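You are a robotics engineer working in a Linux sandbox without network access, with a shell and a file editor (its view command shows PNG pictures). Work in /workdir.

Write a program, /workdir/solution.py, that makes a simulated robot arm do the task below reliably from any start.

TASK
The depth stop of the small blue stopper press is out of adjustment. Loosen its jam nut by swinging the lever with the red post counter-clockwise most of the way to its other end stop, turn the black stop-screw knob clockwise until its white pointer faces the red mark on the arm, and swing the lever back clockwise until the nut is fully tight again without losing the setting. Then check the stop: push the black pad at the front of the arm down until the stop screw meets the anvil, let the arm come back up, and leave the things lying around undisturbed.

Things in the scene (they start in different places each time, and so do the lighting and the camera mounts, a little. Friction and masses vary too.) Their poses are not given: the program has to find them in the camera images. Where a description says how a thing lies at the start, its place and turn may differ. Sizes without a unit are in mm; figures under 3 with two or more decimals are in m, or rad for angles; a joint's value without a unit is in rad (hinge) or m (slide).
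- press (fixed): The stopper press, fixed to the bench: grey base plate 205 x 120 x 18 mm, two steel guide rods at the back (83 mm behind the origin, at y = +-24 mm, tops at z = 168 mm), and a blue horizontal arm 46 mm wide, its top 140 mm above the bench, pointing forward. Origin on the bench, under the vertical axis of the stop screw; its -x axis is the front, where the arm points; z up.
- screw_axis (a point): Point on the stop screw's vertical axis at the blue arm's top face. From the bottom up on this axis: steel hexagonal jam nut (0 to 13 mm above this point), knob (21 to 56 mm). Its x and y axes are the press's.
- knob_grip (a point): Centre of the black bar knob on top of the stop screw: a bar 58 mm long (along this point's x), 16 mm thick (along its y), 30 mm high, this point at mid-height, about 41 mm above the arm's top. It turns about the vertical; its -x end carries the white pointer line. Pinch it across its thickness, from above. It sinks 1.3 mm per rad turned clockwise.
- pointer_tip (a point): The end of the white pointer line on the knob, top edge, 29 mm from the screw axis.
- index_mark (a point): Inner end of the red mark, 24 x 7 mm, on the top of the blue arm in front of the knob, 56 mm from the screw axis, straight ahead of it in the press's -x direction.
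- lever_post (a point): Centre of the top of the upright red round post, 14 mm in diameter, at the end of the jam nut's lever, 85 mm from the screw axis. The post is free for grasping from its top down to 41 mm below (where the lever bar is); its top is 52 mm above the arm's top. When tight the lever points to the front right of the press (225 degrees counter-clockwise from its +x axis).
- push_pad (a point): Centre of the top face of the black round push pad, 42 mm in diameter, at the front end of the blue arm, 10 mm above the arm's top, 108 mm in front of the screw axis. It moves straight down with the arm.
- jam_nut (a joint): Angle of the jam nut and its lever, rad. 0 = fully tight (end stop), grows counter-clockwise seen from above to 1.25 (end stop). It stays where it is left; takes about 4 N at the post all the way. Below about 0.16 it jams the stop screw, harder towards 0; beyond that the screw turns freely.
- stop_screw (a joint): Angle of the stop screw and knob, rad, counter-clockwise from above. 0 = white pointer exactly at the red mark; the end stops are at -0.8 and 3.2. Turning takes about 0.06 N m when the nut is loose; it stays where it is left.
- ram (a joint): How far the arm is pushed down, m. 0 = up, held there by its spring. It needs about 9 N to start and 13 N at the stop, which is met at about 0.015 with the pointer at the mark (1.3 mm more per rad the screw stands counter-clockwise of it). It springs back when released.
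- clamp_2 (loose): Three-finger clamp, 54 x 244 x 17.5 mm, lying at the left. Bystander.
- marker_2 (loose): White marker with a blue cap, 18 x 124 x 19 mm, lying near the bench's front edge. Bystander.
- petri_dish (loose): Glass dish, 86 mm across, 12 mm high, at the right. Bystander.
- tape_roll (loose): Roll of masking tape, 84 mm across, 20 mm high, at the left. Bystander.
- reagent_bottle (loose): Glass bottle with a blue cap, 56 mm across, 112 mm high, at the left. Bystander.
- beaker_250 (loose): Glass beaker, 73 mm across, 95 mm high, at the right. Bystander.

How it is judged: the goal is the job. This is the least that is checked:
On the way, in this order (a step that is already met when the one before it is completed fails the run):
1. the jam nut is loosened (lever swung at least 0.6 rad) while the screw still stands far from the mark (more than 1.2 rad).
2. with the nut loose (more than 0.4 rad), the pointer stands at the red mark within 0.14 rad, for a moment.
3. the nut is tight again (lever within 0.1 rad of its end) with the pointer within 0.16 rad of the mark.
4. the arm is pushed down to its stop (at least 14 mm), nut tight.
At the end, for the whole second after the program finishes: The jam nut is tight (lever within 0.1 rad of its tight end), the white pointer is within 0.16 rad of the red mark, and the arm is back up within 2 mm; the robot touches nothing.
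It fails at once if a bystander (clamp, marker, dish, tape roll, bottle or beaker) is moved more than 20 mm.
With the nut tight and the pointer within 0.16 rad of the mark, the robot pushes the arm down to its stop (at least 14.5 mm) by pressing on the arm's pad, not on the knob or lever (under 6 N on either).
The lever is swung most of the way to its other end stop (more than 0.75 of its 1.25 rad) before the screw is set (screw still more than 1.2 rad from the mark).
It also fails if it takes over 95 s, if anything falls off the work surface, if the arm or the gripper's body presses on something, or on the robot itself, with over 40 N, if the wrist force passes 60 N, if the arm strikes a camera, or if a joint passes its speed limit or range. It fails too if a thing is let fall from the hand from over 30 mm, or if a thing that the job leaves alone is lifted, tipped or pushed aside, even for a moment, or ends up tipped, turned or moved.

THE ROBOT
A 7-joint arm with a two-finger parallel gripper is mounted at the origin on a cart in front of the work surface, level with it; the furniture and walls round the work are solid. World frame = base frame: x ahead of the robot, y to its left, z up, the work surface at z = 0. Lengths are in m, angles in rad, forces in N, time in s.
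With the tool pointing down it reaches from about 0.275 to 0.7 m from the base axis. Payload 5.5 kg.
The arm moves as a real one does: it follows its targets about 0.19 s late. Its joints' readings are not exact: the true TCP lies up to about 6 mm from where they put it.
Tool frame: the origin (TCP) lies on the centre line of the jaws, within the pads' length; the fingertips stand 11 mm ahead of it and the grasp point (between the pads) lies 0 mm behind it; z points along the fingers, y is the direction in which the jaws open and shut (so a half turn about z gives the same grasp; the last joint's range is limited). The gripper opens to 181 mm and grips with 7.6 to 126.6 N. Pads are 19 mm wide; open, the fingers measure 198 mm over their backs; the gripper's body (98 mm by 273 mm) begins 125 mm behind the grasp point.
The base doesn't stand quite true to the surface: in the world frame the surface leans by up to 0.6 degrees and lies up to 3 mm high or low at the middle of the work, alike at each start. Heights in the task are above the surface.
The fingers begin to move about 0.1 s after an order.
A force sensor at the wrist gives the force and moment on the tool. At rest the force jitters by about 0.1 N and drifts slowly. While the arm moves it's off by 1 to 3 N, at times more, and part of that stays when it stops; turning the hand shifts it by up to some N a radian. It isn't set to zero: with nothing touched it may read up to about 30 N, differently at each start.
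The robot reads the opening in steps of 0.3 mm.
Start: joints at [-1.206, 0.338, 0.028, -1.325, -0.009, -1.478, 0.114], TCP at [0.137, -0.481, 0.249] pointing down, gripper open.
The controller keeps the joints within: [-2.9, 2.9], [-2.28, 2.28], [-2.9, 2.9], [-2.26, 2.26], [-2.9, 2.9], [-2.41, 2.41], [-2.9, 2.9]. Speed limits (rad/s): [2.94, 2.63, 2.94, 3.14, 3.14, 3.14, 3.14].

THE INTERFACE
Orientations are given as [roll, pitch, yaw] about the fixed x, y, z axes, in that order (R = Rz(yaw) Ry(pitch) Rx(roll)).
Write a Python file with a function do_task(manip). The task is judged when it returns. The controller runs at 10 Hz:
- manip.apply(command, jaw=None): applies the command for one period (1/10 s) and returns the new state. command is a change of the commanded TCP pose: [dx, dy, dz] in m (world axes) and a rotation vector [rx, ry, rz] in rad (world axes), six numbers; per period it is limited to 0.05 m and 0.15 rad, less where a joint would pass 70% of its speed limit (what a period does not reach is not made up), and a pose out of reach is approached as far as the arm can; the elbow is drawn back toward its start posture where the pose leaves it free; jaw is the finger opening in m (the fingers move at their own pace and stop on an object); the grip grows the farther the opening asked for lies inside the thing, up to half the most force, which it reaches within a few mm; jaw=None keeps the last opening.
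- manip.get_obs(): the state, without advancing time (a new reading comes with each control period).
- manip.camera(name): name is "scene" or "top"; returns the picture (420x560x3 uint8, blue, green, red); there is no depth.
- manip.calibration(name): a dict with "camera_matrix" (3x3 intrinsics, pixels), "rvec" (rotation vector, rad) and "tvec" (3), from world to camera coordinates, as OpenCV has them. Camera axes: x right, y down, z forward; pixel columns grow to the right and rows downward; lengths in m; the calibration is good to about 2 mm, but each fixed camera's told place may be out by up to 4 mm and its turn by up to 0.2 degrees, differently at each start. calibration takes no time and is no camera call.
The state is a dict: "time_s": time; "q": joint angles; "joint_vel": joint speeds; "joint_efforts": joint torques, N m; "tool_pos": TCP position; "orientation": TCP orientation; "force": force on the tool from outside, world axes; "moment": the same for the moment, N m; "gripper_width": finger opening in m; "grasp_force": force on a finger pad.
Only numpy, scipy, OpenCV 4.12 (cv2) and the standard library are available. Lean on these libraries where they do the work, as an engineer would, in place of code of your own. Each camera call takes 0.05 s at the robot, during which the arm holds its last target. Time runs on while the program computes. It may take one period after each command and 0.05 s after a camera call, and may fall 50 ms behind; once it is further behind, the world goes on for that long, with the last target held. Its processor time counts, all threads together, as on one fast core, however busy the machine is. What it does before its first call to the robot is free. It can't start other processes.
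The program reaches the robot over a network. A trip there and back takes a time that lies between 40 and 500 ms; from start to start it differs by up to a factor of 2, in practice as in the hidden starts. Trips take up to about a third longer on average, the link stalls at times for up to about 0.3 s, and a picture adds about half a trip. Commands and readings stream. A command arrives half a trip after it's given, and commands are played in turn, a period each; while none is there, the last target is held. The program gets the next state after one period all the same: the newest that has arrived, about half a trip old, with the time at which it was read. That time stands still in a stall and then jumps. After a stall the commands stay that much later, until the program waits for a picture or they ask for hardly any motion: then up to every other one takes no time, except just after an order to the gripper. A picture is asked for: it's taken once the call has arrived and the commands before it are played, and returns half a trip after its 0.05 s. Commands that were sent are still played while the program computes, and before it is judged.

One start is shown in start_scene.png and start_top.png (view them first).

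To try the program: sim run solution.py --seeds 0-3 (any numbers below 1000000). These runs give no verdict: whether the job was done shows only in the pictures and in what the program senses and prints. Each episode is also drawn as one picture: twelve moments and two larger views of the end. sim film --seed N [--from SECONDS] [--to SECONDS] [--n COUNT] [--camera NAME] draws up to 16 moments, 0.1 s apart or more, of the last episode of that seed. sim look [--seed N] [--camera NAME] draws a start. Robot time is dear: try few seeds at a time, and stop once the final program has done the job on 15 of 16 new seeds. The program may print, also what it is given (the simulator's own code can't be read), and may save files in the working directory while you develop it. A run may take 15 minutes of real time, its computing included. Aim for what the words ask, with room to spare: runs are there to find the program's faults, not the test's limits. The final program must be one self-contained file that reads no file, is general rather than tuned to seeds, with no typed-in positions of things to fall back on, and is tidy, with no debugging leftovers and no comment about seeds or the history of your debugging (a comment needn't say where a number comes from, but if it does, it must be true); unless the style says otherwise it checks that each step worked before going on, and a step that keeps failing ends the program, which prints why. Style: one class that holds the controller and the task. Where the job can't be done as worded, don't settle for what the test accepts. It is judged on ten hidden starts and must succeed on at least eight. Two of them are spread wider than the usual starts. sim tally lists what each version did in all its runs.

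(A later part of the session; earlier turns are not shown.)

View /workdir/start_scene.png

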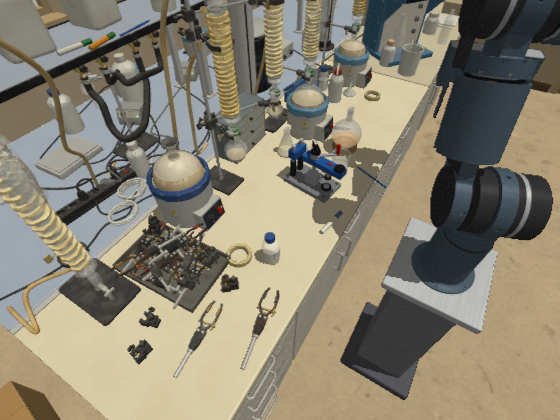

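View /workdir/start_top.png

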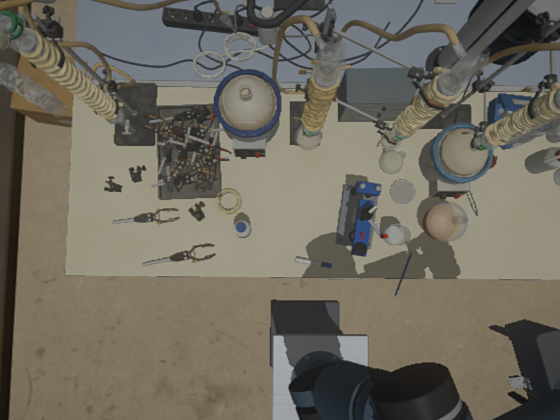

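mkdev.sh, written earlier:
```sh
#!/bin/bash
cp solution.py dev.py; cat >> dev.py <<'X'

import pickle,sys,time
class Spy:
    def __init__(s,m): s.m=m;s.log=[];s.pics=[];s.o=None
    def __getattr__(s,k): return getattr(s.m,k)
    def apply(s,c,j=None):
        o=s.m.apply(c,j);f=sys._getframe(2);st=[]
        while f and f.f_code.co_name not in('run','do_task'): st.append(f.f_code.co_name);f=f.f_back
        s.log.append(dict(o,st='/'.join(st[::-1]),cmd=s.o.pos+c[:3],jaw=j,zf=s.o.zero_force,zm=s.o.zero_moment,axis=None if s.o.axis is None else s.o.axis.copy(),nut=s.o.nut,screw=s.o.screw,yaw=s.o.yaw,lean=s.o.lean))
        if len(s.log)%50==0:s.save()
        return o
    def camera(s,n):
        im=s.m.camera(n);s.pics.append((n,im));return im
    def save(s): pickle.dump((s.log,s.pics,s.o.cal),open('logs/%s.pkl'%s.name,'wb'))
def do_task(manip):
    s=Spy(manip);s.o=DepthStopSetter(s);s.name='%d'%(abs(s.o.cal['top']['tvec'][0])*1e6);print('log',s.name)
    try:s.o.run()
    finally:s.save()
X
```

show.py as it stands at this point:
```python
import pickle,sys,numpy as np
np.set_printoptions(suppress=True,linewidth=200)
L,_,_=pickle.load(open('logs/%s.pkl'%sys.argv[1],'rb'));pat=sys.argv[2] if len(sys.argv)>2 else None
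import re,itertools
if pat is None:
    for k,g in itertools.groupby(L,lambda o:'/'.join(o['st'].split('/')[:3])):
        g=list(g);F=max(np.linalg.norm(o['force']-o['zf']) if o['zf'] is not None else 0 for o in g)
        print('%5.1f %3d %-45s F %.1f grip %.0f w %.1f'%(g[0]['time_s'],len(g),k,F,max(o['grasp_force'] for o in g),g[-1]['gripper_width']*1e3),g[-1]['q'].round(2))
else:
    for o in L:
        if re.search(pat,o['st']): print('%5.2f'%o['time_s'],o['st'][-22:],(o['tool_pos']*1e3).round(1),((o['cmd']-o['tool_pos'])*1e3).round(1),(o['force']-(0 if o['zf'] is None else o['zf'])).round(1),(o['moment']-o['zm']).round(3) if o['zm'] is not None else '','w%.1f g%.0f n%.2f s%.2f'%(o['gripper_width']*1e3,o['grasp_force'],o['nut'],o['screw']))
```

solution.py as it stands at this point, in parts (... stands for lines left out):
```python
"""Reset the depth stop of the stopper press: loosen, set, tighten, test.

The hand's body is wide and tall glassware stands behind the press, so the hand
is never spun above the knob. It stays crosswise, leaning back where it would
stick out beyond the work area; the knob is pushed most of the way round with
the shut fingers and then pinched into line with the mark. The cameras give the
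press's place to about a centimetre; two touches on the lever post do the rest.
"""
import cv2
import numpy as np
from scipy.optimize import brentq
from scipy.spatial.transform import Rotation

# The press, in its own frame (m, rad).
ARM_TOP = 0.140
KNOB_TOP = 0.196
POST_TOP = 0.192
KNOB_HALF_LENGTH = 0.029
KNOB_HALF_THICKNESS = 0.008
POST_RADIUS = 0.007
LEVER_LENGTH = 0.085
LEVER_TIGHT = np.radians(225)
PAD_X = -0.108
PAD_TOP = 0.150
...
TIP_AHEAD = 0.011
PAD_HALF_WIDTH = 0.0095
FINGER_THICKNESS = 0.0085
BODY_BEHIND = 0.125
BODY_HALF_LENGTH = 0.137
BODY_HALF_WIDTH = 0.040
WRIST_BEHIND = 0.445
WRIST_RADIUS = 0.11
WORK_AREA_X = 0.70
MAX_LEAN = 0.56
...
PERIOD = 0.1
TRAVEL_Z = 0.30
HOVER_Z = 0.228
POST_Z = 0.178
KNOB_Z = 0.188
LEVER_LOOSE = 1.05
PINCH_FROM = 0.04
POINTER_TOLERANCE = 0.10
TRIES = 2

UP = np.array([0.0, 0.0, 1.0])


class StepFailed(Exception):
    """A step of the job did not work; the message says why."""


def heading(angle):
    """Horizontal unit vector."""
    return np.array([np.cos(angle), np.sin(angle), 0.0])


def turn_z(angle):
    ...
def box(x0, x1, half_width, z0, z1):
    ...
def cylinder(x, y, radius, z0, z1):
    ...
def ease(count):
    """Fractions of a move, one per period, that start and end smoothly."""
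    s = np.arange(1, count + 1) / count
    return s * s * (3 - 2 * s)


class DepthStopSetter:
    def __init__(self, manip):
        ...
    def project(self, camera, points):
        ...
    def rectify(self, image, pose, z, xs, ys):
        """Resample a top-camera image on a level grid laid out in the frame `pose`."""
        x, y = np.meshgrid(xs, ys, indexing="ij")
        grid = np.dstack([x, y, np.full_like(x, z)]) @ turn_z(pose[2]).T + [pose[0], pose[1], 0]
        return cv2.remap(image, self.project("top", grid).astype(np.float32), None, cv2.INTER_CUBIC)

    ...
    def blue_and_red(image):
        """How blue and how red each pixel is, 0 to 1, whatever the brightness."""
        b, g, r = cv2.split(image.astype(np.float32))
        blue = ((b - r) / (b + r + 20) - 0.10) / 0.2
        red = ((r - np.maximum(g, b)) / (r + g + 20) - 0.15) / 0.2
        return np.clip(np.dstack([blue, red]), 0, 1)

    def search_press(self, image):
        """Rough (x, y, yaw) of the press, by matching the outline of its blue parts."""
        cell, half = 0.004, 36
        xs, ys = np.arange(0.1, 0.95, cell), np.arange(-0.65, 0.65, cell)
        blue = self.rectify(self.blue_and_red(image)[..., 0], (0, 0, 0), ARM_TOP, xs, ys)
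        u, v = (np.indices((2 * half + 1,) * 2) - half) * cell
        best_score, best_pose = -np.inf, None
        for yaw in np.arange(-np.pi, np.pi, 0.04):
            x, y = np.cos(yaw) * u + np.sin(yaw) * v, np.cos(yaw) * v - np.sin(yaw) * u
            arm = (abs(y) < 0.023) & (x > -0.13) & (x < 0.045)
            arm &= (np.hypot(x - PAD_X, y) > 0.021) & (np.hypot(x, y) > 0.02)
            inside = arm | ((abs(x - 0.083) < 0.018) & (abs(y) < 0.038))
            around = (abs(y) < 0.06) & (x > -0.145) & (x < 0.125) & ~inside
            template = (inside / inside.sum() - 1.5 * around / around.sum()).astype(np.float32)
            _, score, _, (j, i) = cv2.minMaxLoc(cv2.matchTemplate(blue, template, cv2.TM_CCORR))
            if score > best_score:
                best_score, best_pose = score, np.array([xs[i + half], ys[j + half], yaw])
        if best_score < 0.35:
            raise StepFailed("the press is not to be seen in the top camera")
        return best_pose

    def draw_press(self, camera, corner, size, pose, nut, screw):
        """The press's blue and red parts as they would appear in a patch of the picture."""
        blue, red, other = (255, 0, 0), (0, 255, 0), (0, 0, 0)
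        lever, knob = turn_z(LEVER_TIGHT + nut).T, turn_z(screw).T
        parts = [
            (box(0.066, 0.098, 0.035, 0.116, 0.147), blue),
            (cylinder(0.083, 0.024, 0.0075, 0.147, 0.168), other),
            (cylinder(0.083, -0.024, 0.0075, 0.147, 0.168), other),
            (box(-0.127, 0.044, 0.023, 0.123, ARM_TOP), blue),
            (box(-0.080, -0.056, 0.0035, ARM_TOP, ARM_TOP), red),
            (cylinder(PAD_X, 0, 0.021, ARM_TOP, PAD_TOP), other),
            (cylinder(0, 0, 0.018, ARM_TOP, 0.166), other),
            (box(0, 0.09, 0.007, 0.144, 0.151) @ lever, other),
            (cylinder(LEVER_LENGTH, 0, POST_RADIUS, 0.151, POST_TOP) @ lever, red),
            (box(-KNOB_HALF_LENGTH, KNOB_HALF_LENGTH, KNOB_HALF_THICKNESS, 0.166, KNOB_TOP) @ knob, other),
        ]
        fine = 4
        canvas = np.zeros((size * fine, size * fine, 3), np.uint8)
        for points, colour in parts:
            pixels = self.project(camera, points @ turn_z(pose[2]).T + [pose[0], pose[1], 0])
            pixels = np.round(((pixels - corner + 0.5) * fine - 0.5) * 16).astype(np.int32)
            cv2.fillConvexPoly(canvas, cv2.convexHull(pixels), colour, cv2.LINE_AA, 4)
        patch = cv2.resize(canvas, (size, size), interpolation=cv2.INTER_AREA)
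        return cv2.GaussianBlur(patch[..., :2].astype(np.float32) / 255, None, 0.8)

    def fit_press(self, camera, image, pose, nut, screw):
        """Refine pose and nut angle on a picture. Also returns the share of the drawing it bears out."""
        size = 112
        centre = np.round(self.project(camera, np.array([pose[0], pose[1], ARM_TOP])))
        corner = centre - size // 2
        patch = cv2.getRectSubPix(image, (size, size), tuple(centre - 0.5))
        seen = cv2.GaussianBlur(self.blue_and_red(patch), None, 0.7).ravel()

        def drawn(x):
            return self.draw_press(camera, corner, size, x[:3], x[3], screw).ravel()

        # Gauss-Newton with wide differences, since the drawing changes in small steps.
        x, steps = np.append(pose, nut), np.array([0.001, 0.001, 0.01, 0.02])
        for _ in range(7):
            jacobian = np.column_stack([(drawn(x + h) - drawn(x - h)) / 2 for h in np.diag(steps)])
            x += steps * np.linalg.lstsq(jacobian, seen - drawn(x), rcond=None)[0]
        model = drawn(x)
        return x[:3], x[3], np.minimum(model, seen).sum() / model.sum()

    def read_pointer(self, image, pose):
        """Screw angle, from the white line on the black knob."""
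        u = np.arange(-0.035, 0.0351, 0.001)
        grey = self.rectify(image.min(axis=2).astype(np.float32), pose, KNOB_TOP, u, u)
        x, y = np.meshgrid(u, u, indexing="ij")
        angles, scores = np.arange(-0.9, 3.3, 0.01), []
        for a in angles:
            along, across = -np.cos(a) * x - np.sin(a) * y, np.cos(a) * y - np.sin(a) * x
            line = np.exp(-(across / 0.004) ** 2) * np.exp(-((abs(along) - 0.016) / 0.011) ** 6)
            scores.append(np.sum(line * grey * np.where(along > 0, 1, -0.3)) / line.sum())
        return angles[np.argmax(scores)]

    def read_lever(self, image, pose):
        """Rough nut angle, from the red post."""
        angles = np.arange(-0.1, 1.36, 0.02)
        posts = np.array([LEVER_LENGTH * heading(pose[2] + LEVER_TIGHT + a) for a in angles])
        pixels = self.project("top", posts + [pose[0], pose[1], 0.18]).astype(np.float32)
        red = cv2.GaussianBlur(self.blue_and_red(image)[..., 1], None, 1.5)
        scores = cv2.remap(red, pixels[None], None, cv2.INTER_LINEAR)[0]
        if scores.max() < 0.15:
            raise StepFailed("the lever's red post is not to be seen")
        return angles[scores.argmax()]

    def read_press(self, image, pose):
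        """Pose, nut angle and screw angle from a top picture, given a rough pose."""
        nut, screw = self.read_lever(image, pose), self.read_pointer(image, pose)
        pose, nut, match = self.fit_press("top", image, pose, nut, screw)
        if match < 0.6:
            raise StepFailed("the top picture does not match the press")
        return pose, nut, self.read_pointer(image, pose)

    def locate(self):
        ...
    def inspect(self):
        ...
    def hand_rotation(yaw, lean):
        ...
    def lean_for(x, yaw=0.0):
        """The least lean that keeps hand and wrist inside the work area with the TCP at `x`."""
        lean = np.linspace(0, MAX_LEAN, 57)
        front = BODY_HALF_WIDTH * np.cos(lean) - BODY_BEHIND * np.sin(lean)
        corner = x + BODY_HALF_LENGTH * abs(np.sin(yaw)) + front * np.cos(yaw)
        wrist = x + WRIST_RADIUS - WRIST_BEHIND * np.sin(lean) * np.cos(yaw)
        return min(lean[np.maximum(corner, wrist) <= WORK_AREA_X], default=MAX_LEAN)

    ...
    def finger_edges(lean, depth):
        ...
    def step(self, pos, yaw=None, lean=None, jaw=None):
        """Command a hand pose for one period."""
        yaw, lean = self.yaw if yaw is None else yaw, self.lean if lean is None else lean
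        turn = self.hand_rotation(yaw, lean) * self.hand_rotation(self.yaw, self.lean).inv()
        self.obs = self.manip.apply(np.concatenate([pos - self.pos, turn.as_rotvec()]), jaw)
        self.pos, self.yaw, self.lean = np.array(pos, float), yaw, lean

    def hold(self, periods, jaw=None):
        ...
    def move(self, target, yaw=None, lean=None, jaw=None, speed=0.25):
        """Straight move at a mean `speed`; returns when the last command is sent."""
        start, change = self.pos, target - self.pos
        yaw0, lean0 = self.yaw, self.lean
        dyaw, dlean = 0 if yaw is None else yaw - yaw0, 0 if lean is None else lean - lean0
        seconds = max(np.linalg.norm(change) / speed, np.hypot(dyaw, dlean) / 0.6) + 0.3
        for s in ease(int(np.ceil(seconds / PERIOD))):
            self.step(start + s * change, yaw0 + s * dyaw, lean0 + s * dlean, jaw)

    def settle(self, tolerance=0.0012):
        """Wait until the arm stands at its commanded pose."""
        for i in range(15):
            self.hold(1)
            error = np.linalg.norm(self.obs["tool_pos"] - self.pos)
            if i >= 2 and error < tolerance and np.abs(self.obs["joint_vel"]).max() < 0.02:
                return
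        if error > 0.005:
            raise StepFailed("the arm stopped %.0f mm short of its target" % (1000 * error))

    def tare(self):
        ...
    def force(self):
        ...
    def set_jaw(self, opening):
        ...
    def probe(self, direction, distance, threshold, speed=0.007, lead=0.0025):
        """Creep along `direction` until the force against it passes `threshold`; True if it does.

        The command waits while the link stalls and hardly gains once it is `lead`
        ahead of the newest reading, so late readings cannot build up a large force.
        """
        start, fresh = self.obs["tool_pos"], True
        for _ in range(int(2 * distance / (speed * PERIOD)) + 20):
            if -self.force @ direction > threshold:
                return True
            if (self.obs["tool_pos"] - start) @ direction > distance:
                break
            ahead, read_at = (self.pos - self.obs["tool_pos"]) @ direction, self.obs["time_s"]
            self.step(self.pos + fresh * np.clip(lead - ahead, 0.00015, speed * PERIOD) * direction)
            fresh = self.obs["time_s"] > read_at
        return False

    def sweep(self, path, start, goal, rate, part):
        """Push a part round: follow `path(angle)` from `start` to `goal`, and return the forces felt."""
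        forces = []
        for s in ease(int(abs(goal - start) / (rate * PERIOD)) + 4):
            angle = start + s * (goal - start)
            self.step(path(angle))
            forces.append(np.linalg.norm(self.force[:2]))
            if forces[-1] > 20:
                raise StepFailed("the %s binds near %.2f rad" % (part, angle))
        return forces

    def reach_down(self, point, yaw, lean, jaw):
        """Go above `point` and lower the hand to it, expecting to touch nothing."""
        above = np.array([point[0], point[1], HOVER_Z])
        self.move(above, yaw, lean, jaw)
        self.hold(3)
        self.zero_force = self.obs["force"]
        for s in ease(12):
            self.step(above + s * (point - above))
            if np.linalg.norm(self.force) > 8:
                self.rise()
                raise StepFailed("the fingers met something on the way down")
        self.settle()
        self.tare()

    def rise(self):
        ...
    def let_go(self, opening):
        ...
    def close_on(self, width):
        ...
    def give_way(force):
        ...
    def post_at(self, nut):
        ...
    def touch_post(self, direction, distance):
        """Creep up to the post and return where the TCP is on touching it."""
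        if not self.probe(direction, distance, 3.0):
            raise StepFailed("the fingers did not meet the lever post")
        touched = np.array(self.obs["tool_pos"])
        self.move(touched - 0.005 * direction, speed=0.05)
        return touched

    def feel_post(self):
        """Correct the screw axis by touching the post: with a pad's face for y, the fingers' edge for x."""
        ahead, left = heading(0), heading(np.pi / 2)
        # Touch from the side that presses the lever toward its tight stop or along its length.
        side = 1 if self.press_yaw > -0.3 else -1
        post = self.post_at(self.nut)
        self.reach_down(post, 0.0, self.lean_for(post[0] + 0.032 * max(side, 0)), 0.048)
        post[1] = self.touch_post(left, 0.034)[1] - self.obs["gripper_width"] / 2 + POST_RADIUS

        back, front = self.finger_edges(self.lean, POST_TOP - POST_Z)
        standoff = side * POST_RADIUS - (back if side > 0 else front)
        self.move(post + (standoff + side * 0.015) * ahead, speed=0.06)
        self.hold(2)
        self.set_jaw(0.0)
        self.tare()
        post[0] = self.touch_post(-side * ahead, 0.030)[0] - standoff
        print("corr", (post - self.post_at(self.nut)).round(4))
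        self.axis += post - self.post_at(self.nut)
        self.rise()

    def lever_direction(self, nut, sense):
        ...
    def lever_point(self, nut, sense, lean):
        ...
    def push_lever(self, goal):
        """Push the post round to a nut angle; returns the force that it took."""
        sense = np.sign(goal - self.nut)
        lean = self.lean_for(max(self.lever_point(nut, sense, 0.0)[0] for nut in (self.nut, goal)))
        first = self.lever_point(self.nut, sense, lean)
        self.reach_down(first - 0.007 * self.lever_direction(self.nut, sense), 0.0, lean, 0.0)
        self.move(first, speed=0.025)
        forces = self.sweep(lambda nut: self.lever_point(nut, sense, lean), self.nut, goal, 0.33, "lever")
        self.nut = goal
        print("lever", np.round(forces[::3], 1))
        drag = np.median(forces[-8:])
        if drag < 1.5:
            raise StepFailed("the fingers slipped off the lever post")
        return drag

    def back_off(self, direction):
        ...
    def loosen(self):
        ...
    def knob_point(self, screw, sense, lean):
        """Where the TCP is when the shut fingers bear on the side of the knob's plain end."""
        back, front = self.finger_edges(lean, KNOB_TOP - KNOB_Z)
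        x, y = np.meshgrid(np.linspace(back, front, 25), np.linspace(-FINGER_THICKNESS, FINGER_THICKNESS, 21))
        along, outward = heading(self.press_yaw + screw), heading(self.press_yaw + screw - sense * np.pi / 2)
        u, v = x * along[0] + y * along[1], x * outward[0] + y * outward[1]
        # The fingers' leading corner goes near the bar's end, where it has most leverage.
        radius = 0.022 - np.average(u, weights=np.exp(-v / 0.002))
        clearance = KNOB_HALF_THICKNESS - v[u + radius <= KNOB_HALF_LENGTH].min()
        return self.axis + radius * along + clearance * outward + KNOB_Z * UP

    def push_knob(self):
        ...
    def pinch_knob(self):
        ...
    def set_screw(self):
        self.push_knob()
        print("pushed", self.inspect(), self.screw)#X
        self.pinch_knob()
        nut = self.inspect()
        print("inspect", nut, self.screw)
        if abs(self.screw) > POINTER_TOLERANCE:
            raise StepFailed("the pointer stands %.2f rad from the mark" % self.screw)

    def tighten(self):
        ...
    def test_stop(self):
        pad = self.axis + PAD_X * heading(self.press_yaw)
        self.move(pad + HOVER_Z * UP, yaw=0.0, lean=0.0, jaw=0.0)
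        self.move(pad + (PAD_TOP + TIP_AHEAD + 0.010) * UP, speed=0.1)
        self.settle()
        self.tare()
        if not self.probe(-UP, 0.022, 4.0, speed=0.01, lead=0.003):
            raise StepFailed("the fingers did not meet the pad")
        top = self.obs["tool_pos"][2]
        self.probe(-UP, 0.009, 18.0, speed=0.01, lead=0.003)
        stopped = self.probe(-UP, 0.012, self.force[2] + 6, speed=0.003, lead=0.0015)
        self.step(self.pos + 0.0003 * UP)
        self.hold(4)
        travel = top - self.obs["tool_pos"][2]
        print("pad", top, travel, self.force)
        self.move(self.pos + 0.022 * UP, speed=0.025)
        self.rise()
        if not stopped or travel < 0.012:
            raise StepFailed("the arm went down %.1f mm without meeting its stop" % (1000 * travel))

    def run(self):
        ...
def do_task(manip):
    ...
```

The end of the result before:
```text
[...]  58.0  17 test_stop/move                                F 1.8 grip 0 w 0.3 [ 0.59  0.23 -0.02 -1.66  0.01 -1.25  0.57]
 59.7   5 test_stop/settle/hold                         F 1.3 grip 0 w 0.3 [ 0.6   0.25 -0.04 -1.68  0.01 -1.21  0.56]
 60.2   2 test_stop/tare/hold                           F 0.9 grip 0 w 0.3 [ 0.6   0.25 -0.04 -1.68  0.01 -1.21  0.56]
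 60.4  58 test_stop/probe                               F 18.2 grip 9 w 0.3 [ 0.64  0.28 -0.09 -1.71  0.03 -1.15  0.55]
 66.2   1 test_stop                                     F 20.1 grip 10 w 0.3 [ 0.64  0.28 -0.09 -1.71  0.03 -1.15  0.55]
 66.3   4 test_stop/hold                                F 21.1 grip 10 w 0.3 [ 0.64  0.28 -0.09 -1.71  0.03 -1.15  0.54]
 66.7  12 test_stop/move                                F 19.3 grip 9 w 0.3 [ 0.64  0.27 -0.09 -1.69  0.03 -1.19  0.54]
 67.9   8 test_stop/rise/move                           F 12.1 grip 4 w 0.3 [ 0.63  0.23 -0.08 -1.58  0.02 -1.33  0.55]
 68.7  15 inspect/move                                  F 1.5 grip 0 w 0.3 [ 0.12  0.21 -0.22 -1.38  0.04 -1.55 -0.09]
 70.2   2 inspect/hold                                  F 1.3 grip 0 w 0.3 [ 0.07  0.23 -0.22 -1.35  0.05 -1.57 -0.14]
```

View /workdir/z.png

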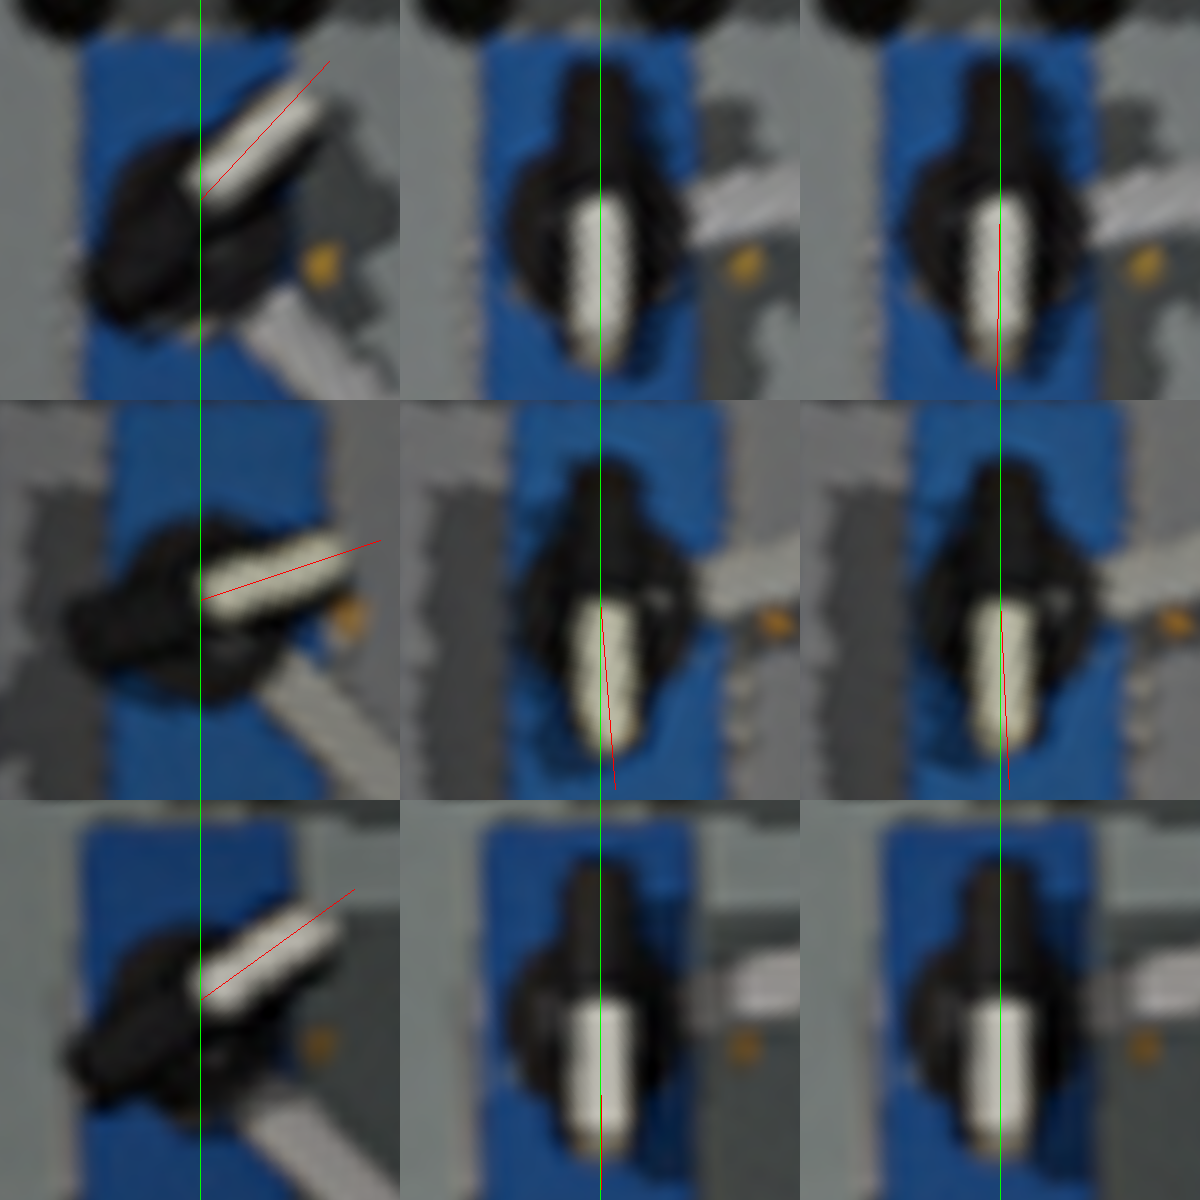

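```bash
cd /workdir; cat > solution.py <<'E'
"""Reset the depth stop of the stopper press: loosen, set, tighten, test.

The hand's body is wide and tall glassware stands behind the press, so the hand
is never spun above the knob. It stays crosswise, leaning back where it would
stick out beyond the work area, and pushes lever and knob round with its shut
fingers. Where there is room, a last pinch squares the knob with the mark.
The cameras give the press's place to about a centimetre; two touches on the
lever post do the rest.
"""
import cv2
import numpy as np
from scipy.spatial.transform import Rotation

# The press, in its own frame (m, rad).
ARM_TOP = 0.140
KNOB_TOP = 0.196
KNOB_HALF_LENGTH = 0.029
KNOB_HALF_THICKNESS = 0.008
POST_TOP = 0.192
POST_RADIUS = 0.007
LEVER_LENGTH = 0.085
LEVER_HEADING = np.radians(225)
PAD_X = -0.108
PAD_TOP = 0.150
STROKE = 0.015

# The hand, from the TCP (m).
TIP_AHEAD = 0.011
FINGER_HALF_WIDTH = 0.0095
FINGER_THICKNESS = 0.0085
BODY_BEHIND = 0.125
BODY_HALF_LENGTH = 0.137
BODY_HALF_WIDTH = 0.040
WRIST_BEHIND = 0.445
WRIST_RADIUS = 0.11

# How the job is done (s, m, rad).
PERIOD = 0.1
WORK_AREA_X = 0.70
MAX_LEAN = 0.56
TRAVEL_Z = 0.30
HOVER_Z = 0.228
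POST_Z = 0.178
KNOB_Z = 0.188
LEVER_LOOSE = 1.05
LOOSE_ENOUGH = 0.9
TIGHT_ENOUGH = 0.07
POINTER_TOLERANCE = 0.08
TRIES = 3

AHEAD, LEFT, UP = np.eye(3)
CCW, CW = 1, -1


class StepFailed(Exception):
    """A step of the job did not work; the message says why."""


def heading(angle):
    """Horizontal unit vector."""
    return np.array([np.cos(angle), np.sin(angle), 0.0])


def turn_z(angle):
    return np.column_stack([heading(angle), heading(angle + np.pi / 2), UP])


def box(x0, x1, half_width, z0, z1):
    return np.array([(x, y, z) for x in (x0, x1) for y in (-half_width, half_width) for z in (z0, z1)])


def cylinder(x, y, radius, z0, z1):
    a = np.arange(32) * np.pi / 8
    return np.column_stack([x + radius * np.cos(a), y + radius * np.sin(a), np.repeat([z0, z1], 16)])


def ease(count):
    """Fractions of a move, one per period, that start and end smoothly."""
    s = np.arange(1, count + 1) / count
    return s * s * (3 - 2 * s)


class DepthStopSetter:
    def __init__(self, manip):
        self.manip = manip
        self.cal = {name: manip.calibration(name) for name in ("top", "scene")}
        self.obs = manip.get_obs()
        # The commanded hand pose: position, yaw, and lean about the jaw axis.
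        self.pos = np.array(self.obs["tool_pos"], float)
        self.yaw = float(self.obs["orientation"][2])
        self.lean = 0.0
        self.zero_force = self.obs["force"]
        # What is known of the press.
        self.seen_pose = None     # (x, y, yaw) as the top camera sees it
        self.axis = None          # foot of the screw axis, as the arm's readings place it
        self.press_yaw = self.nut = self.screw = None

    # ------------------------------------------------------------------ vision

    def project(self, camera, points):
        cal = self.cal[camera]
        rotation = cv2.Rodrigues(np.asarray(cal["rvec"], float))[0]
        p = (points @ rotation.T + np.ravel(cal["tvec"])) @ np.transpose(cal["camera_matrix"])
        return p[..., :2] / p[..., 2:]

    def rectify(self, image, pose, z, xs, ys):
        """Resample a top-camera image on a level grid laid out in the frame `pose`."""
        x, y = np.meshgrid(xs, ys, indexing="ij")
        grid = np.dstack([x, y, np.full_like(x, z)]) @ turn_z(pose[2]).T + [pose[0], pose[1], 0]
        return cv2.remap(image, self.project("top", grid).astype(np.float32), None, cv2.INTER_CUBIC)

    @staticmethod
    def blue_and_red(image):
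        """How blue and how red each pixel is, 0 to 1, whatever the brightness."""
        b, g, r = cv2.split(image.astype(np.float32))
        blue = ((b - r) / (b + r + 20) - 0.10) / 0.2
        red = ((r - np.maximum(g, b)) / (r + g + 20) - 0.15) / 0.2
        return np.clip(np.dstack([blue, red]), 0, 1)

    def search_press(self, image):
        """Rough (x, y, yaw) of the press, by matching the outline of its blue parts."""
        cell, half = 0.004, 36
        xs, ys = np.arange(0.1, 0.95, cell), np.arange(-0.65, 0.65, cell)
        blue = self.rectify(self.blue_and_red(image)[..., 0], (0, 0, 0), ARM_TOP, xs, ys)
        u, v = (np.indices((2 * half + 1,) * 2) - half) * cell
        best_score, best_pose = -np.inf, None
        for yaw in np.arange(-np.pi, np.pi, 0.04):
            x, y = np.cos(yaw) * u + np.sin(yaw) * v, np.cos(yaw) * v - np.sin(yaw) * u
            arm = (abs(y) < 0.023) & (x > -0.13) & (x < 0.045)
            arm &= (np.hypot(x - PAD_X, y) > 0.021) & (np.hypot(x, y) > 0.02)
            inside = arm | ((abs(x - 0.083) < 0.018) & (abs(y) < 0.038))
            around = (abs(y) < 0.06) & (x > -0.145) & (x < 0.125) & ~inside
            template = (inside / inside.sum() - 1.5 * around / around.sum()).astype(np.float32)
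            _, score, _, (j, i) = cv2.minMaxLoc(cv2.matchTemplate(blue, template, cv2.TM_CCORR))
            if score > best_score:
                best_score, best_pose = score, np.array([xs[i + half], ys[j + half], yaw])
        if best_score < 0.3:
            raise StepFailed("the press is not to be seen in the top camera")
        return best_pose

    def draw_press(self, camera, corner, size, pose, nut, screw):
        """The press's blue and red parts as they would appear in a patch of the picture."""
        blue, red, other = (255, 0, 0), (0, 255, 0), (0, 0, 0)
        lever, knob = turn_z(LEVER_HEADING + nut).T, turn_z(screw).T
        parts = [
            (box(0.066, 0.098, 0.035, 0.116, 0.147), blue),
            (cylinder(0.083, 0.024, 0.0075, 0.147, 0.168), other),
            (cylinder(0.083, -0.024, 0.0075, 0.147, 0.168), other),
            (box(-0.127, 0.044, 0.023, 0.123, ARM_TOP), blue),
            (box(-0.080, -0.056, 0.0035, ARM_TOP, ARM_TOP), red),
            (cylinder(PAD_X, 0, 0.021, ARM_TOP, PAD_TOP), other),
            (cylinder(0, 0, 0.018, ARM_TOP, 0.166), other),
            (box(0, 0.09, 0.007, 0.144, 0.151) @ lever, other),
            (cylinder(LEVER_LENGTH, 0, POST_RADIUS, 0.151, POST_TOP) @ lever, red),
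            (box(-KNOB_HALF_LENGTH, KNOB_HALF_LENGTH, KNOB_HALF_THICKNESS, 0.166, KNOB_TOP) @ knob, other),
        ]
        fine = 4
        canvas = np.zeros((size * fine, size * fine, 3), np.uint8)
        for points, colour in parts:
            pixels = self.project(camera, points @ turn_z(pose[2]).T + [pose[0], pose[1], 0])
            pixels = np.round(((pixels - corner + 0.5) * fine - 0.5) * 16).astype(np.int32)
            cv2.fillConvexPoly(canvas, cv2.convexHull(pixels), colour, cv2.LINE_AA, 4)
        patch = cv2.resize(canvas, (size, size), interpolation=cv2.INTER_AREA)
        return cv2.GaussianBlur(patch[..., :2].astype(np.float32) / 255, None, 0.8)

    def fit_press(self, camera, image, pose, nut, screw):
        """Refine pose and nut angle on a picture. Also returns the share of the drawing it bears out."""
        size = 112
        centre = np.round(self.project(camera, np.array([pose[0], pose[1], ARM_TOP])))
        corner = centre - size // 2
        patch = cv2.getRectSubPix(image, (size, size), tuple(centre - 0.5))
        seen = cv2.GaussianBlur(self.blue_and_red(patch), None, 0.7).ravel()

        def drawn(x):
            return self.draw_press(camera, corner, size, x[:3], x[3], screw).ravel()

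        # Gauss-Newton with wide differences, since the drawing changes in small steps.
        x, steps = np.append(pose, nut), np.array([0.001, 0.001, 0.01, 0.02])
        for _ in range(7):
            jacobian = np.column_stack([(drawn(x + h) - drawn(x - h)) / 2 for h in np.diag(steps)])
            x += steps * np.linalg.lstsq(jacobian, seen - drawn(x), rcond=None)[0]
        model = drawn(x)
        return x[:3], x[3], np.minimum(model, seen).sum() / max(model.sum(), 1)

    def read_pointer(self, image, pose):
        """Screw angle, from the white line on the black knob."""
        u = np.arange(-0.035, 0.0351, 0.001)
        grey = self.rectify(image.min(axis=2).astype(np.float32), pose, KNOB_TOP, u, u)
        x, y = np.meshgrid(u, u, indexing="ij")

        def score(angle, offset=0.0):
            along = -np.cos(angle) * x - np.sin(angle) * y
            across = np.cos(angle) * y - np.sin(angle) * x - offset
            line = np.exp(-(across / 0.004) ** 2) * np.exp(-((abs(along) - 0.015) / 0.012) ** 6)
            return np.sum(line * grey * np.where(along > 0, 1, -0.3)) / line.sum()

        # The line may seem to pass a little beside the axis; that must not count as a turn.
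        rough = max(np.arange(-0.9, 3.3, 0.04), key=score)
        trials = [(rough + turn, offset) for turn in np.arange(-0.12, 0.121, 0.01)
                  for offset in np.arange(-0.001, 0.0011, 0.00025)]
        return max(trials, key=lambda trial: score(*trial))[0]

    def read_lever(self, image, pose):
        """Rough nut angle, from the red post."""
        angles = np.arange(-0.1, 1.36, 0.02)
        posts = np.array([LEVER_LENGTH * heading(pose[2] + LEVER_HEADING + a) for a in angles])
        pixels = self.project("top", posts + [pose[0], pose[1], 0.18]).astype(np.float32)
        red = cv2.GaussianBlur(self.blue_and_red(image)[..., 1], None, 1.5)
        scores = cv2.remap(red, pixels[None], None, cv2.INTER_LINEAR)[0]
        if scores.max() < 0.15:
            raise StepFailed("the lever's red post is not to be seen")
        return angles[scores.argmax()]

    def read_press(self, image, pose):
        """Pose, nut angle and screw angle from a top picture, given a rough pose."""
        nut, screw = self.read_lever(image, pose), self.read_pointer(image, pose)
        pose, nut, match = self.fit_press("top", image, pose, nut, screw)
        if match < 0.5:
            raise StepFailed("the top picture does not match the press")
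        return pose, nut, self.read_pointer(image, pose)

    # ------------------------------------------------------------------ motion

    @staticmethod
    def hand_rotation(yaw, lean):
        return Rotation.from_euler("xyz", [np.pi, -lean, yaw])

    @staticmethod
    def lean_for(x, yaw=0.0, otherwise=MAX_LEAN):
        """The least lean that keeps hand and wrist inside the work area with the TCP at `x`."""
        lean = np.linspace(0, MAX_LEAN, 57)
        front = BODY_HALF_WIDTH * np.cos(lean) - BODY_BEHIND * np.sin(lean)
        corner = x + BODY_HALF_LENGTH * abs(np.sin(yaw)) + front * np.cos(yaw)
        wrist = x + WRIST_RADIUS - WRIST_BEHIND * np.sin(lean) * np.cos(yaw)
        return min(lean[np.maximum(corner, wrist) <= WORK_AREA_X], default=otherwise)

    @staticmethod
    def finger_edges(lean, depth):
        """x of the fingers' near and far edge, from the TCP, beside a part whose top is `depth` above it."""
        c, s = np.cos(lean), np.sin(lean)
        return -(FINGER_HALF_WIDTH + depth * s) / c, TIP_AHEAD * s + FINGER_HALF_WIDTH * c

    @property
    def force(self):
        return self.obs["force"] - self.zero_force

    def step(self, pos, yaw=None, lean=None, jaw=None):
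        """Command a hand pose for one period."""
        yaw, lean = self.yaw if yaw is None else yaw, self.lean if lean is None else lean
        turn = self.hand_rotation(yaw, lean) * self.hand_rotation(self.yaw, self.lean).inv()
        self.obs = self.manip.apply(np.concatenate([pos - self.pos, turn.as_rotvec()]), jaw)
        self.pos, self.yaw, self.lean = np.array(pos, float), yaw, lean

    def hold(self, periods, jaw=None):
        for _ in range(periods):
            self.step(self.pos, jaw=jaw)

    def move(self, target, yaw=None, lean=None, jaw=None, speed=0.25):
        """Straight move at a mean `speed`; returns when the last command is sent."""
        start, change = self.pos, target - self.pos
        yaw0, lean0 = self.yaw, self.lean
        dyaw, dlean = 0 if yaw is None else yaw - yaw0, 0 if lean is None else lean - lean0
        seconds = max(np.linalg.norm(change) / speed, np.hypot(dyaw, dlean) / 0.6) + 0.3
        for s in ease(int(np.ceil(seconds / PERIOD))):
            self.step(start + s * change, yaw0 + s * dyaw, lean0 + s * dlean, jaw)

    def settle(self, tolerance=0.0012):
        """Wait until the arm stands at its commanded pose."""
        arrived = 0
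        for _ in range(15):
            self.hold(1)
            error = np.linalg.norm(self.obs["tool_pos"] - self.pos)
            arrived = arrived + 1 if error < tolerance else 0
            if arrived == 2:
                return
        if error > 0.006:
            self.pos = np.array(self.obs["tool_pos"], float)
            raise StepFailed("the arm stopped %.0f mm short of its target" % (1000 * error))

    def tare(self):
        readings = [self.obs["force"]]
        for _ in range(2):
            self.hold(1)
            readings.append(self.obs["force"])
        self.zero_force = np.mean(readings, axis=0)

    def set_jaw(self, opening):
        """Order an opening and wait until the fingers are there."""
        for _ in range(20):
            self.hold(1, opening)
            if abs(self.obs["gripper_width"] - opening) < 0.001:
                return
        raise StepFailed("the fingers did not reach an opening of %.0f mm" % (1000 * opening))

    def probe(self, direction, distance, threshold, speed=0.007, lead=0.0025):
        """Creep along `direction` until the force against it passes `threshold`; True if it does.

        The command waits while the link stalls and hardly gains once it is `lead`
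        ahead of the newest reading, so late readings cannot build up a large force.
        """
        start, fresh = self.obs["tool_pos"], True
        for _ in range(int(2 * distance / (speed * PERIOD)) + 20):
            if -self.force @ direction > threshold:
                return True
            if (self.obs["tool_pos"] - start) @ direction > distance:
                break
            ahead, read_at = (self.pos - self.obs["tool_pos"]) @ direction, self.obs["time_s"]
            self.step(self.pos + fresh * np.clip(lead - ahead, 0.00015, speed * PERIOD) * direction)
            fresh = self.obs["time_s"] > read_at
        return False

    def sweep(self, path, start, goal, rate, part):
        """Push a part round along `path(angle)`; returns the force that it took toward the end."""
        forces = []
        for s in ease(int(abs(goal - start) / (rate * PERIOD)) + 4):
            angle = start + s * (goal - start)
            self.step(path(angle))
            forces.append(np.linalg.norm(self.force[:2]))
            if forces[-1] > 20:
                self.move(path(start + 0.7 * (angle - start)), speed=0.08)
                raise StepFailed("the %s binds near %.2f rad" % (part, angle))
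        return np.median(forces[-8:])

    def reach_down(self, point, lean, yaw=0.0, jaw=0.0):
        """Go above `point` and lower the hand to it, expecting to touch nothing."""
        above = np.array([point[0], point[1], HOVER_Z])
        self.move(above, yaw, lean, jaw)
        self.settle(0.004)
        self.zero_force = self.obs["force"]
        for s in ease(12):
            self.step(above + s * (point - above))
            if np.linalg.norm(self.force) > 8:
                self.step(self.obs["tool_pos"] + 0.005 * UP)
                raise StepFailed("the fingers met something on the way down")
        self.settle()
        self.tare()

    def rise(self):
        self.move(np.array([self.pos[0], self.pos[1], max(self.pos[2], HOVER_Z)]), speed=0.12)

    def back_off(self, direction):
        """Leave a part that was pressed along `direction`."""
        self.move(self.obs["tool_pos"] - 0.005 * direction, speed=0.05)

    def pinch(self, width):
        """Shut the jaws slowly on a fixed part, giving way sideways so as to centre on it."""
        across = heading(self.yaw + np.pi / 2)
        opening, shut = width + 0.007, width - 0.002
        self.set_jaw(opening)
        for _ in range(30):
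            side = self.force @ across
            if abs(side) < 6:
                if opening <= shut and self.obs["grasp_force"] > 40:
                    return
                opening = max(opening - 0.0008, shut)
            give = np.clip(2e-5 * (side - np.clip(side, -1, 1)), -0.0004, 0.0004)
            self.step(self.pos + give * across, jaw=opening)

    # ---------------------------------------------------------- where to push

    def post_at(self, nut):
        return self.axis + LEVER_LENGTH * heading(self.press_yaw + LEVER_HEADING + nut) + POST_Z * UP

    def post_course(self, nut, sense):
        """The heading in which the post moves."""
        return self.press_yaw + LEVER_HEADING + nut + sense * np.pi / 2

    def lever_point(self, nut, sense, lean):
        """Where the TCP is when the shut fingers push the post in the given sense.

        One corner of the fingers leads. The post pivots on it and rolls onto the
        next face when need be, so it never has to slide, which would make it bind.
        """
        near, far = self.finger_edges(lean, POST_TOP - POST_Z)
        quadrant = np.floor(self.post_course(LEVER_LOOSE / 2, sense) / (np.pi / 2)) * np.pi / 2
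        diagonal = heading(quadrant + np.pi / 4)
        corner = (far if diagonal[0] > 0 else near) * AHEAD + np.sign(diagonal[1]) * FINGER_THICKNESS * LEFT
        course = self.post_course(nut, sense)
        normal = np.clip(course, quadrant, quadrant + np.pi / 2)
        contact = corner + POST_RADIUS * (course - normal) * heading(normal + np.pi / 2)
        return self.post_at(nut) - POST_RADIUS * heading(normal) - contact

    def knob_point(self, screw, sense, lean):
        """Where the TCP is when the shut fingers push the knob's plain end in the given sense."""
        near, far = self.finger_edges(lean, KNOB_TOP - KNOB_Z)
        x, y = np.meshgrid(np.linspace(near, far, 25), np.linspace(-FINGER_THICKNESS, FINGER_THICKNESS, 21))
        along, outward = heading(self.press_yaw + screw), heading(self.press_yaw + screw - sense * np.pi / 2)
        u, v = x * along[0] + y * along[1], x * outward[0] + y * outward[1]
        # The fingers' leading corner goes near the bar's end, where it has most leverage.
        radius = 0.022 - np.average(u, weights=np.exp(-v / 0.002))
        clearance = KNOB_HALF_THICKNESS - v[u + radius <= KNOB_HALF_LENGTH].min()
        return self.axis + radius * along + clearance * outward + KNOB_Z * UP

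    # -------------------------------------------------------------------- task

    def locate(self):
        """Find the press, taking the mean of the two cameras' places for it."""
        top, scene = self.manip.camera("top"), self.manip.camera("scene")
        self.seen_pose, self.nut, self.screw = self.read_press(top, self.search_press(top))
        xy = self.seen_pose[:2]
        second, _, match = self.fit_press("scene", scene, self.seen_pose, self.nut, self.screw)
        if match > 0.5 and np.linalg.norm(second[:2] - xy) < 0.025:
            xy = (xy + second[:2]) / 2
        self.axis, self.press_yaw = np.append(xy, 0.0), self.seen_pose[2]

    def stand_aside(self):
        """Go where the arm does not hide the press from the top camera."""
        self.move(np.array([0.42, min(self.axis[1], 0.1) - 0.2, TRAVEL_Z]), yaw=0.0, lean=0.0, speed=0.3)

    def inspect(self):
        """Read the nut and the screw anew."""
        self.stand_aside()
        self.hold(2)
        _, self.nut, self.screw = self.read_press(self.manip.camera("top"), self.seen_pose)

    def touch_post(self, direction, distance):
        """Creep up to the post and return where the TCP is on touching it."""
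        if not self.probe(direction, distance, 3.0):
            raise StepFailed("the fingers did not meet the lever post")
        touched = self.obs["tool_pos"]
        self.back_off(direction)
        return touched

    def feel_post(self):
        """Correct the screw axis by touching the post: with a pad's face for y, the fingers' edge for x."""
        # Touch from the side that presses the lever toward its tight stop or along its length.
        side = 1 if self.press_yaw > -0.3 else -1
        post = self.post_at(self.nut)
        self.reach_down(post, self.lean_for(post[0] + 0.032 * max(side, 0)), jaw=0.048)
        post[1] = self.touch_post(LEFT, 0.034)[1] - self.obs["gripper_width"] / 2 + POST_RADIUS

        near, far = self.finger_edges(self.lean, POST_TOP - POST_Z)
        standoff = side * POST_RADIUS - (near if side > 0 else far)
        self.move(post + (standoff + side * 0.015) * AHEAD, speed=0.06)
        self.settle(0.003)
        self.set_jaw(0.0)
        self.tare()
        post[0] = self.touch_post(-side * AHEAD, 0.030)[0] - standoff
        self.axis += post - self.post_at(self.nut)
        self.rise()

    def push_lever(self, goal, sense):
        """Push the post round to a nut angle; returns the force that it took."""
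        lean = self.lean_for(max(self.lever_point(nut, sense, 0.0)[0] for nut in (self.nut, goal)))
        first = self.lever_point(self.nut, sense, lean)
        self.reach_down(first - 0.007 * heading(self.post_course(self.nut, sense)), lean)
        self.move(first, speed=0.025)
        drag = self.sweep(lambda nut: self.lever_point(nut, sense, lean), self.nut, goal, 0.33, "lever")
        self.nut = goal
        return drag

    def loosen(self):
        if self.nut > LOOSE_ENOUGH:
            return
        self.push_lever(LEVER_LOOSE, CCW)
        self.hold(4)
        course = heading(self.post_course(self.nut, CCW))
        resisted = -self.force @ course > 2
        short = (self.pos - self.obs["tool_pos"]) @ course / LEVER_LENGTH
        self.back_off(course)
        self.rise()
        if not resisted or LEVER_LOOSE - short < LOOSE_ENOUGH:
            raise StepFailed("the lever was not felt at the end of its swing")

    def push_knob(self):
        sense, lean = CW if self.screw > 0 else CCW, self.lean_for(self.axis[0] + 0.03)
        first = self.knob_point(self.screw, sense, lean)
        self.reach_down(first - 0.008 * heading(self.press_yaw + self.screw + sense * np.pi / 2), lean)
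        self.move(first, speed=0.025)
        # The arm yields a little under the push, so aim just short and let the fingers finish.
        self.sweep(lambda screw: self.knob_point(screw, sense, lean), self.screw, -0.02 * sense, 0.6, "knob")
        self.hold(5)
        self.back_off(heading(self.press_yaw + sense * np.pi / 2))
        self.rise()

    def square_knob(self):
        """Pinch the knob with the jaws in line with the mark, if the hand has room to turn so."""
        lean = self.lean_for(self.axis[0], self.press_yaw, otherwise=None)
        if lean is not None:
            self.reach_down(self.axis + KNOB_Z * UP, lean, self.press_yaw, jaw=0.040)
            self.pinch(2 * KNOB_HALF_THICKNESS)
            self.set_jaw(0.030)
            self.rise()

    def check_pointer(self, tolerance):
        if abs(self.screw) > tolerance:
            raise StepFailed("the pointer stands %.2f rad from the mark" % self.screw)

    def set_screw(self):
        self.push_knob()
        self.square_knob()
        self.inspect()
        self.check_pointer(POINTER_TOLERANCE)

    def tighten(self):
        drag = self.push_lever(min(self.nut, 0.07), CW)
        course = heading(self.post_course(0.0, CW))
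        stopped = self.probe(course, 0.016, max(drag, 4) + 5, speed=0.004, lead=0.005)
        self.back_off(course)
        self.rise()
        self.inspect()
        if not stopped or self.nut > TIGHT_ENOUGH:
            raise StepFailed("the lever stands at %.2f rad and was not felt at its tight stop" % self.nut)

    def test_stop(self):
        """Press the pad until the force climbs steeply, then let the arm up again."""
        self.reach_down(self.axis + PAD_X * heading(self.press_yaw) + (PAD_TOP + TIP_AHEAD + 0.010) * UP, 0.0)
        if not self.probe(-UP, 0.022, 4.0, speed=0.01, lead=0.003):
            raise StepFailed("the fingers did not meet the pad")
        top = self.obs["tool_pos"][2]
        self.probe(-UP, 0.009, 20.0, speed=0.01, lead=0.003)
        stopped = self.probe(-UP, 0.012, self.force[2] + 7, speed=0.003, lead=0.0015)
        self.hold(4)
        travel = top - self.obs["tool_pos"][2]
        self.move(self.pos + 0.012 * UP, speed=0.025)
        self.hold(3)
        followed = self.force[2] > 3
        self.move(self.pos + 0.010 * UP, speed=0.025)
        self.rise()
        if not stopped or abs(travel - STROKE) > 0.0025:
            raise StepFailed("the arm went down %.1f mm without meeting its stop" % (1000 * travel))
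        if not followed:
            raise StepFailed("the arm did not come back up with the fingers")
        print("Stop met %.1f mm down." % (1000 * travel))

    def attempt(self, step):
        """Do a step; after a failure, get clear, look again and repeat it."""
        for tries_left in reversed(range(TRIES)):
            try:
                return step()
            except StepFailed as failure:
                print("%s: %s" % (step.__name__, failure))
                if self.axis is not None:
                    self.rise()
                    self.inspect()
                if not tries_left:
                    raise StepFailed("%s failed %d times" % (step.__name__, TRIES))

    def run(self):
        try:
            self.attempt(self.locate)
            self.stand_aside()
            for step in (self.feel_post, self.loosen, self.set_screw, self.tighten):
                self.attempt(step)
            self.check_pointer(POINTER_TOLERANCE + 0.05)
            self.attempt(self.test_stop)
            self.hold(3)
            print("Done: nut at %.2f rad, pointer %.2f rad from the mark." % (self.nut, self.screw))
        except StepFailed as failure:
            print("Stopped: %s." % failure)


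def do_task(manip):
    DepthStopSetter(manip).run()
E
python3 - <<'E'
import pickle,numpy as np,time
from solution import *
for k in('152148','143728','157531'):
    _,p,cal=pickle.load(open('logs/%s.pkl'%k,'rb'))
    s=DepthStopSetter.__new__(DepthStopSetter);s.cal=cal;T=[im for n,im in p if n=='top'];pose=s.search_press(T[0]);t=time.time()
    print([np.round(s.read_press(im,pose)[1:],2) for im in T],time.time()-t)
E
cat > summ.py <<'E'
import pickle,sys,numpy as np,glob,os,itertools
from solution import *
fs=sorted(glob.glob('logs/*'),key=os.path.getmtime)[-int(sys.argv[1]):]
rows=[]
for f in fs:
    L,p,cal=pickle.load(open(f,'rb'));s=DepthStopSetter.__new__(DepthStopSetter);s.cal=cal;T=[im for n,im in p if n=='top'];pose=s.search_press(T[0])
    R=[s.read_press(im,pose) for im in T];pose=R[0][0];F={}
    for o in L:
        k=[x for x in o['st'].split('/') if x!='attempt'];k=k[1] if k[0]=='set_screw' else k[0]
        if k not in('stand_aside','hold','inspect'):F[k]=max(F.get(k,0),int(np.linalg.norm(o['force']-o['zf'])))
    print(f[5:-4],pose.round(2),'corr',((L[-1]['axis']-L[0]['axis'])[:2]*1e3).round(1),'lean %.2f'%max(o['lean'] for o in L),'q4 %.2f'%min(o['q'][3] for o in L),[(round(float(r[1]),2),round(float(r[2]),2)) for r in R],list(F.values()))
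    u=np.arange(.05,-.14,-.0006);v=np.arange(.04,-.08,-.0006);w=s.rectify(T[-1],pose,.17,u,v);cv2.putText(w,f[5:-4],(2,12),0,.4,(0,255,0));rows.append(w)
while len(rows)%8:rows.append(rows[0]*0)
cv2.imwrite('z.png',np.vstack([np.hstack(rows[i:i+8]) for i in range(0,len(rows),8)]))
E
./mkdev.sh; sim run dev.py --seeds 0-3; python3 summ.py 4
```

```text
[array([0.03, 2.33]), array([ 1.05, -0.02]), array([ 1.05, -0.04])] 0.753021240234375
[array([0.02, 1.89]), array([1.04, 0.06]), array([1.03, 0.03]), array([0.  , 0.04])] 1.0107219219207764
[array([0.03, 2.23]), array([ 1.04, -0.04]), array([ 1.04, -0.05]), array([ 0.01, -0.06])] 1.138641595840454
seed 0: ran (69.34 s, 0.68 s of it while the program computed)
  peaks (forces smoothed over 0.04 s; joint_speed as a share of its limit): {'wrist_N': 22.35, 'joint_speed': 0.42}
  printed:
    log 152148
    Stop met 15.5 mm down.
    Done: nut at 0.01 rad, pointer -0.03 rad from the mark.
seed 1: ran (69.49 s, 0.78 s of it while the program computed)
  peaks (forces smoothed over 0.04 s; joint_speed as a share of its limit): {'wrist_N': 25.2, 'joint_speed': 0.23}
  printed:
    log 143728
    Stop met 15.7 mm down.
    Done: nut at 0.00 rad, pointer 0.03 rad from the mark.
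seed 2: ran (68.08 s, 0.69 s of it while the program computed)
  peaks (forces smoothed over 0.04 s; joint_speed as a share of its limit): {'wrist_N': 23.12, 'joint_speed': 0.18}
  printed:
    log 157531
    Stop met 15.5 mm down.
    Done: nut at 0.01 rad, pointer -0.08 rad from the mark.
seed 3: ran (57.19 s, 1.31 s of it while the program computed)
  peaks (forces smoothed over 0.04 s; joint_speed as a share of its limit): {'wrist_N': 45.05, 'joint_speed': 0.24}
  printed:
    log 149998
    tighten: the fingers met something on the way down
    tighten: the fingers met something on the way down
    tighten: the fingers met something on the way down
    Stopped: tighten failed 3 times.
seed 0 drawn, picture: /workdir/pics/film_24_0.png
seed 1 drawn, picture: /workdir/pics/film_24_1.png
seed 2 drawn, picture: /workdir/pics/film_24_2.png
seed 3 drawn, picture: /workdir/pics/film_24_3.png
4 run
149998 [ 0.66 -0.1   0.08] corr [-4.3  7.4] lean 0.34 q4 -1.43 [(0.02, 1.67), (1.02, -0.04), (1.02, -0.04), (1.02, -0.04), (1.02, -0.04)] [8, 9, 3, 3, 36, 38]
152148 [ 0.64 -0.01 -0.53] corr [-0.6  5.1] lean 0.38 q4 -1.53 [(0.03, 2.33), (1.05, -0.03), (0.01, -0.03)] [11, 6, 5, 2, 15, 22]
157531 [ 0.61  0.07 -0.07] corr [-3.6 -1. ] lean 0.12 q4 -1.57 [(0.03, 2.23), (1.04, -0.07), (0.01, -0.07)] [9, 8, 4, 3, 11, 23]
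143728 [0.5  0.22 0.31] corr [-3.8 -1.2] lean 0.00 q4 -1.72 [(0.02, 1.89), (1.04, 0.03), (0.0, 0.04)] [10, 7, 4, 2, 14, 25]
```

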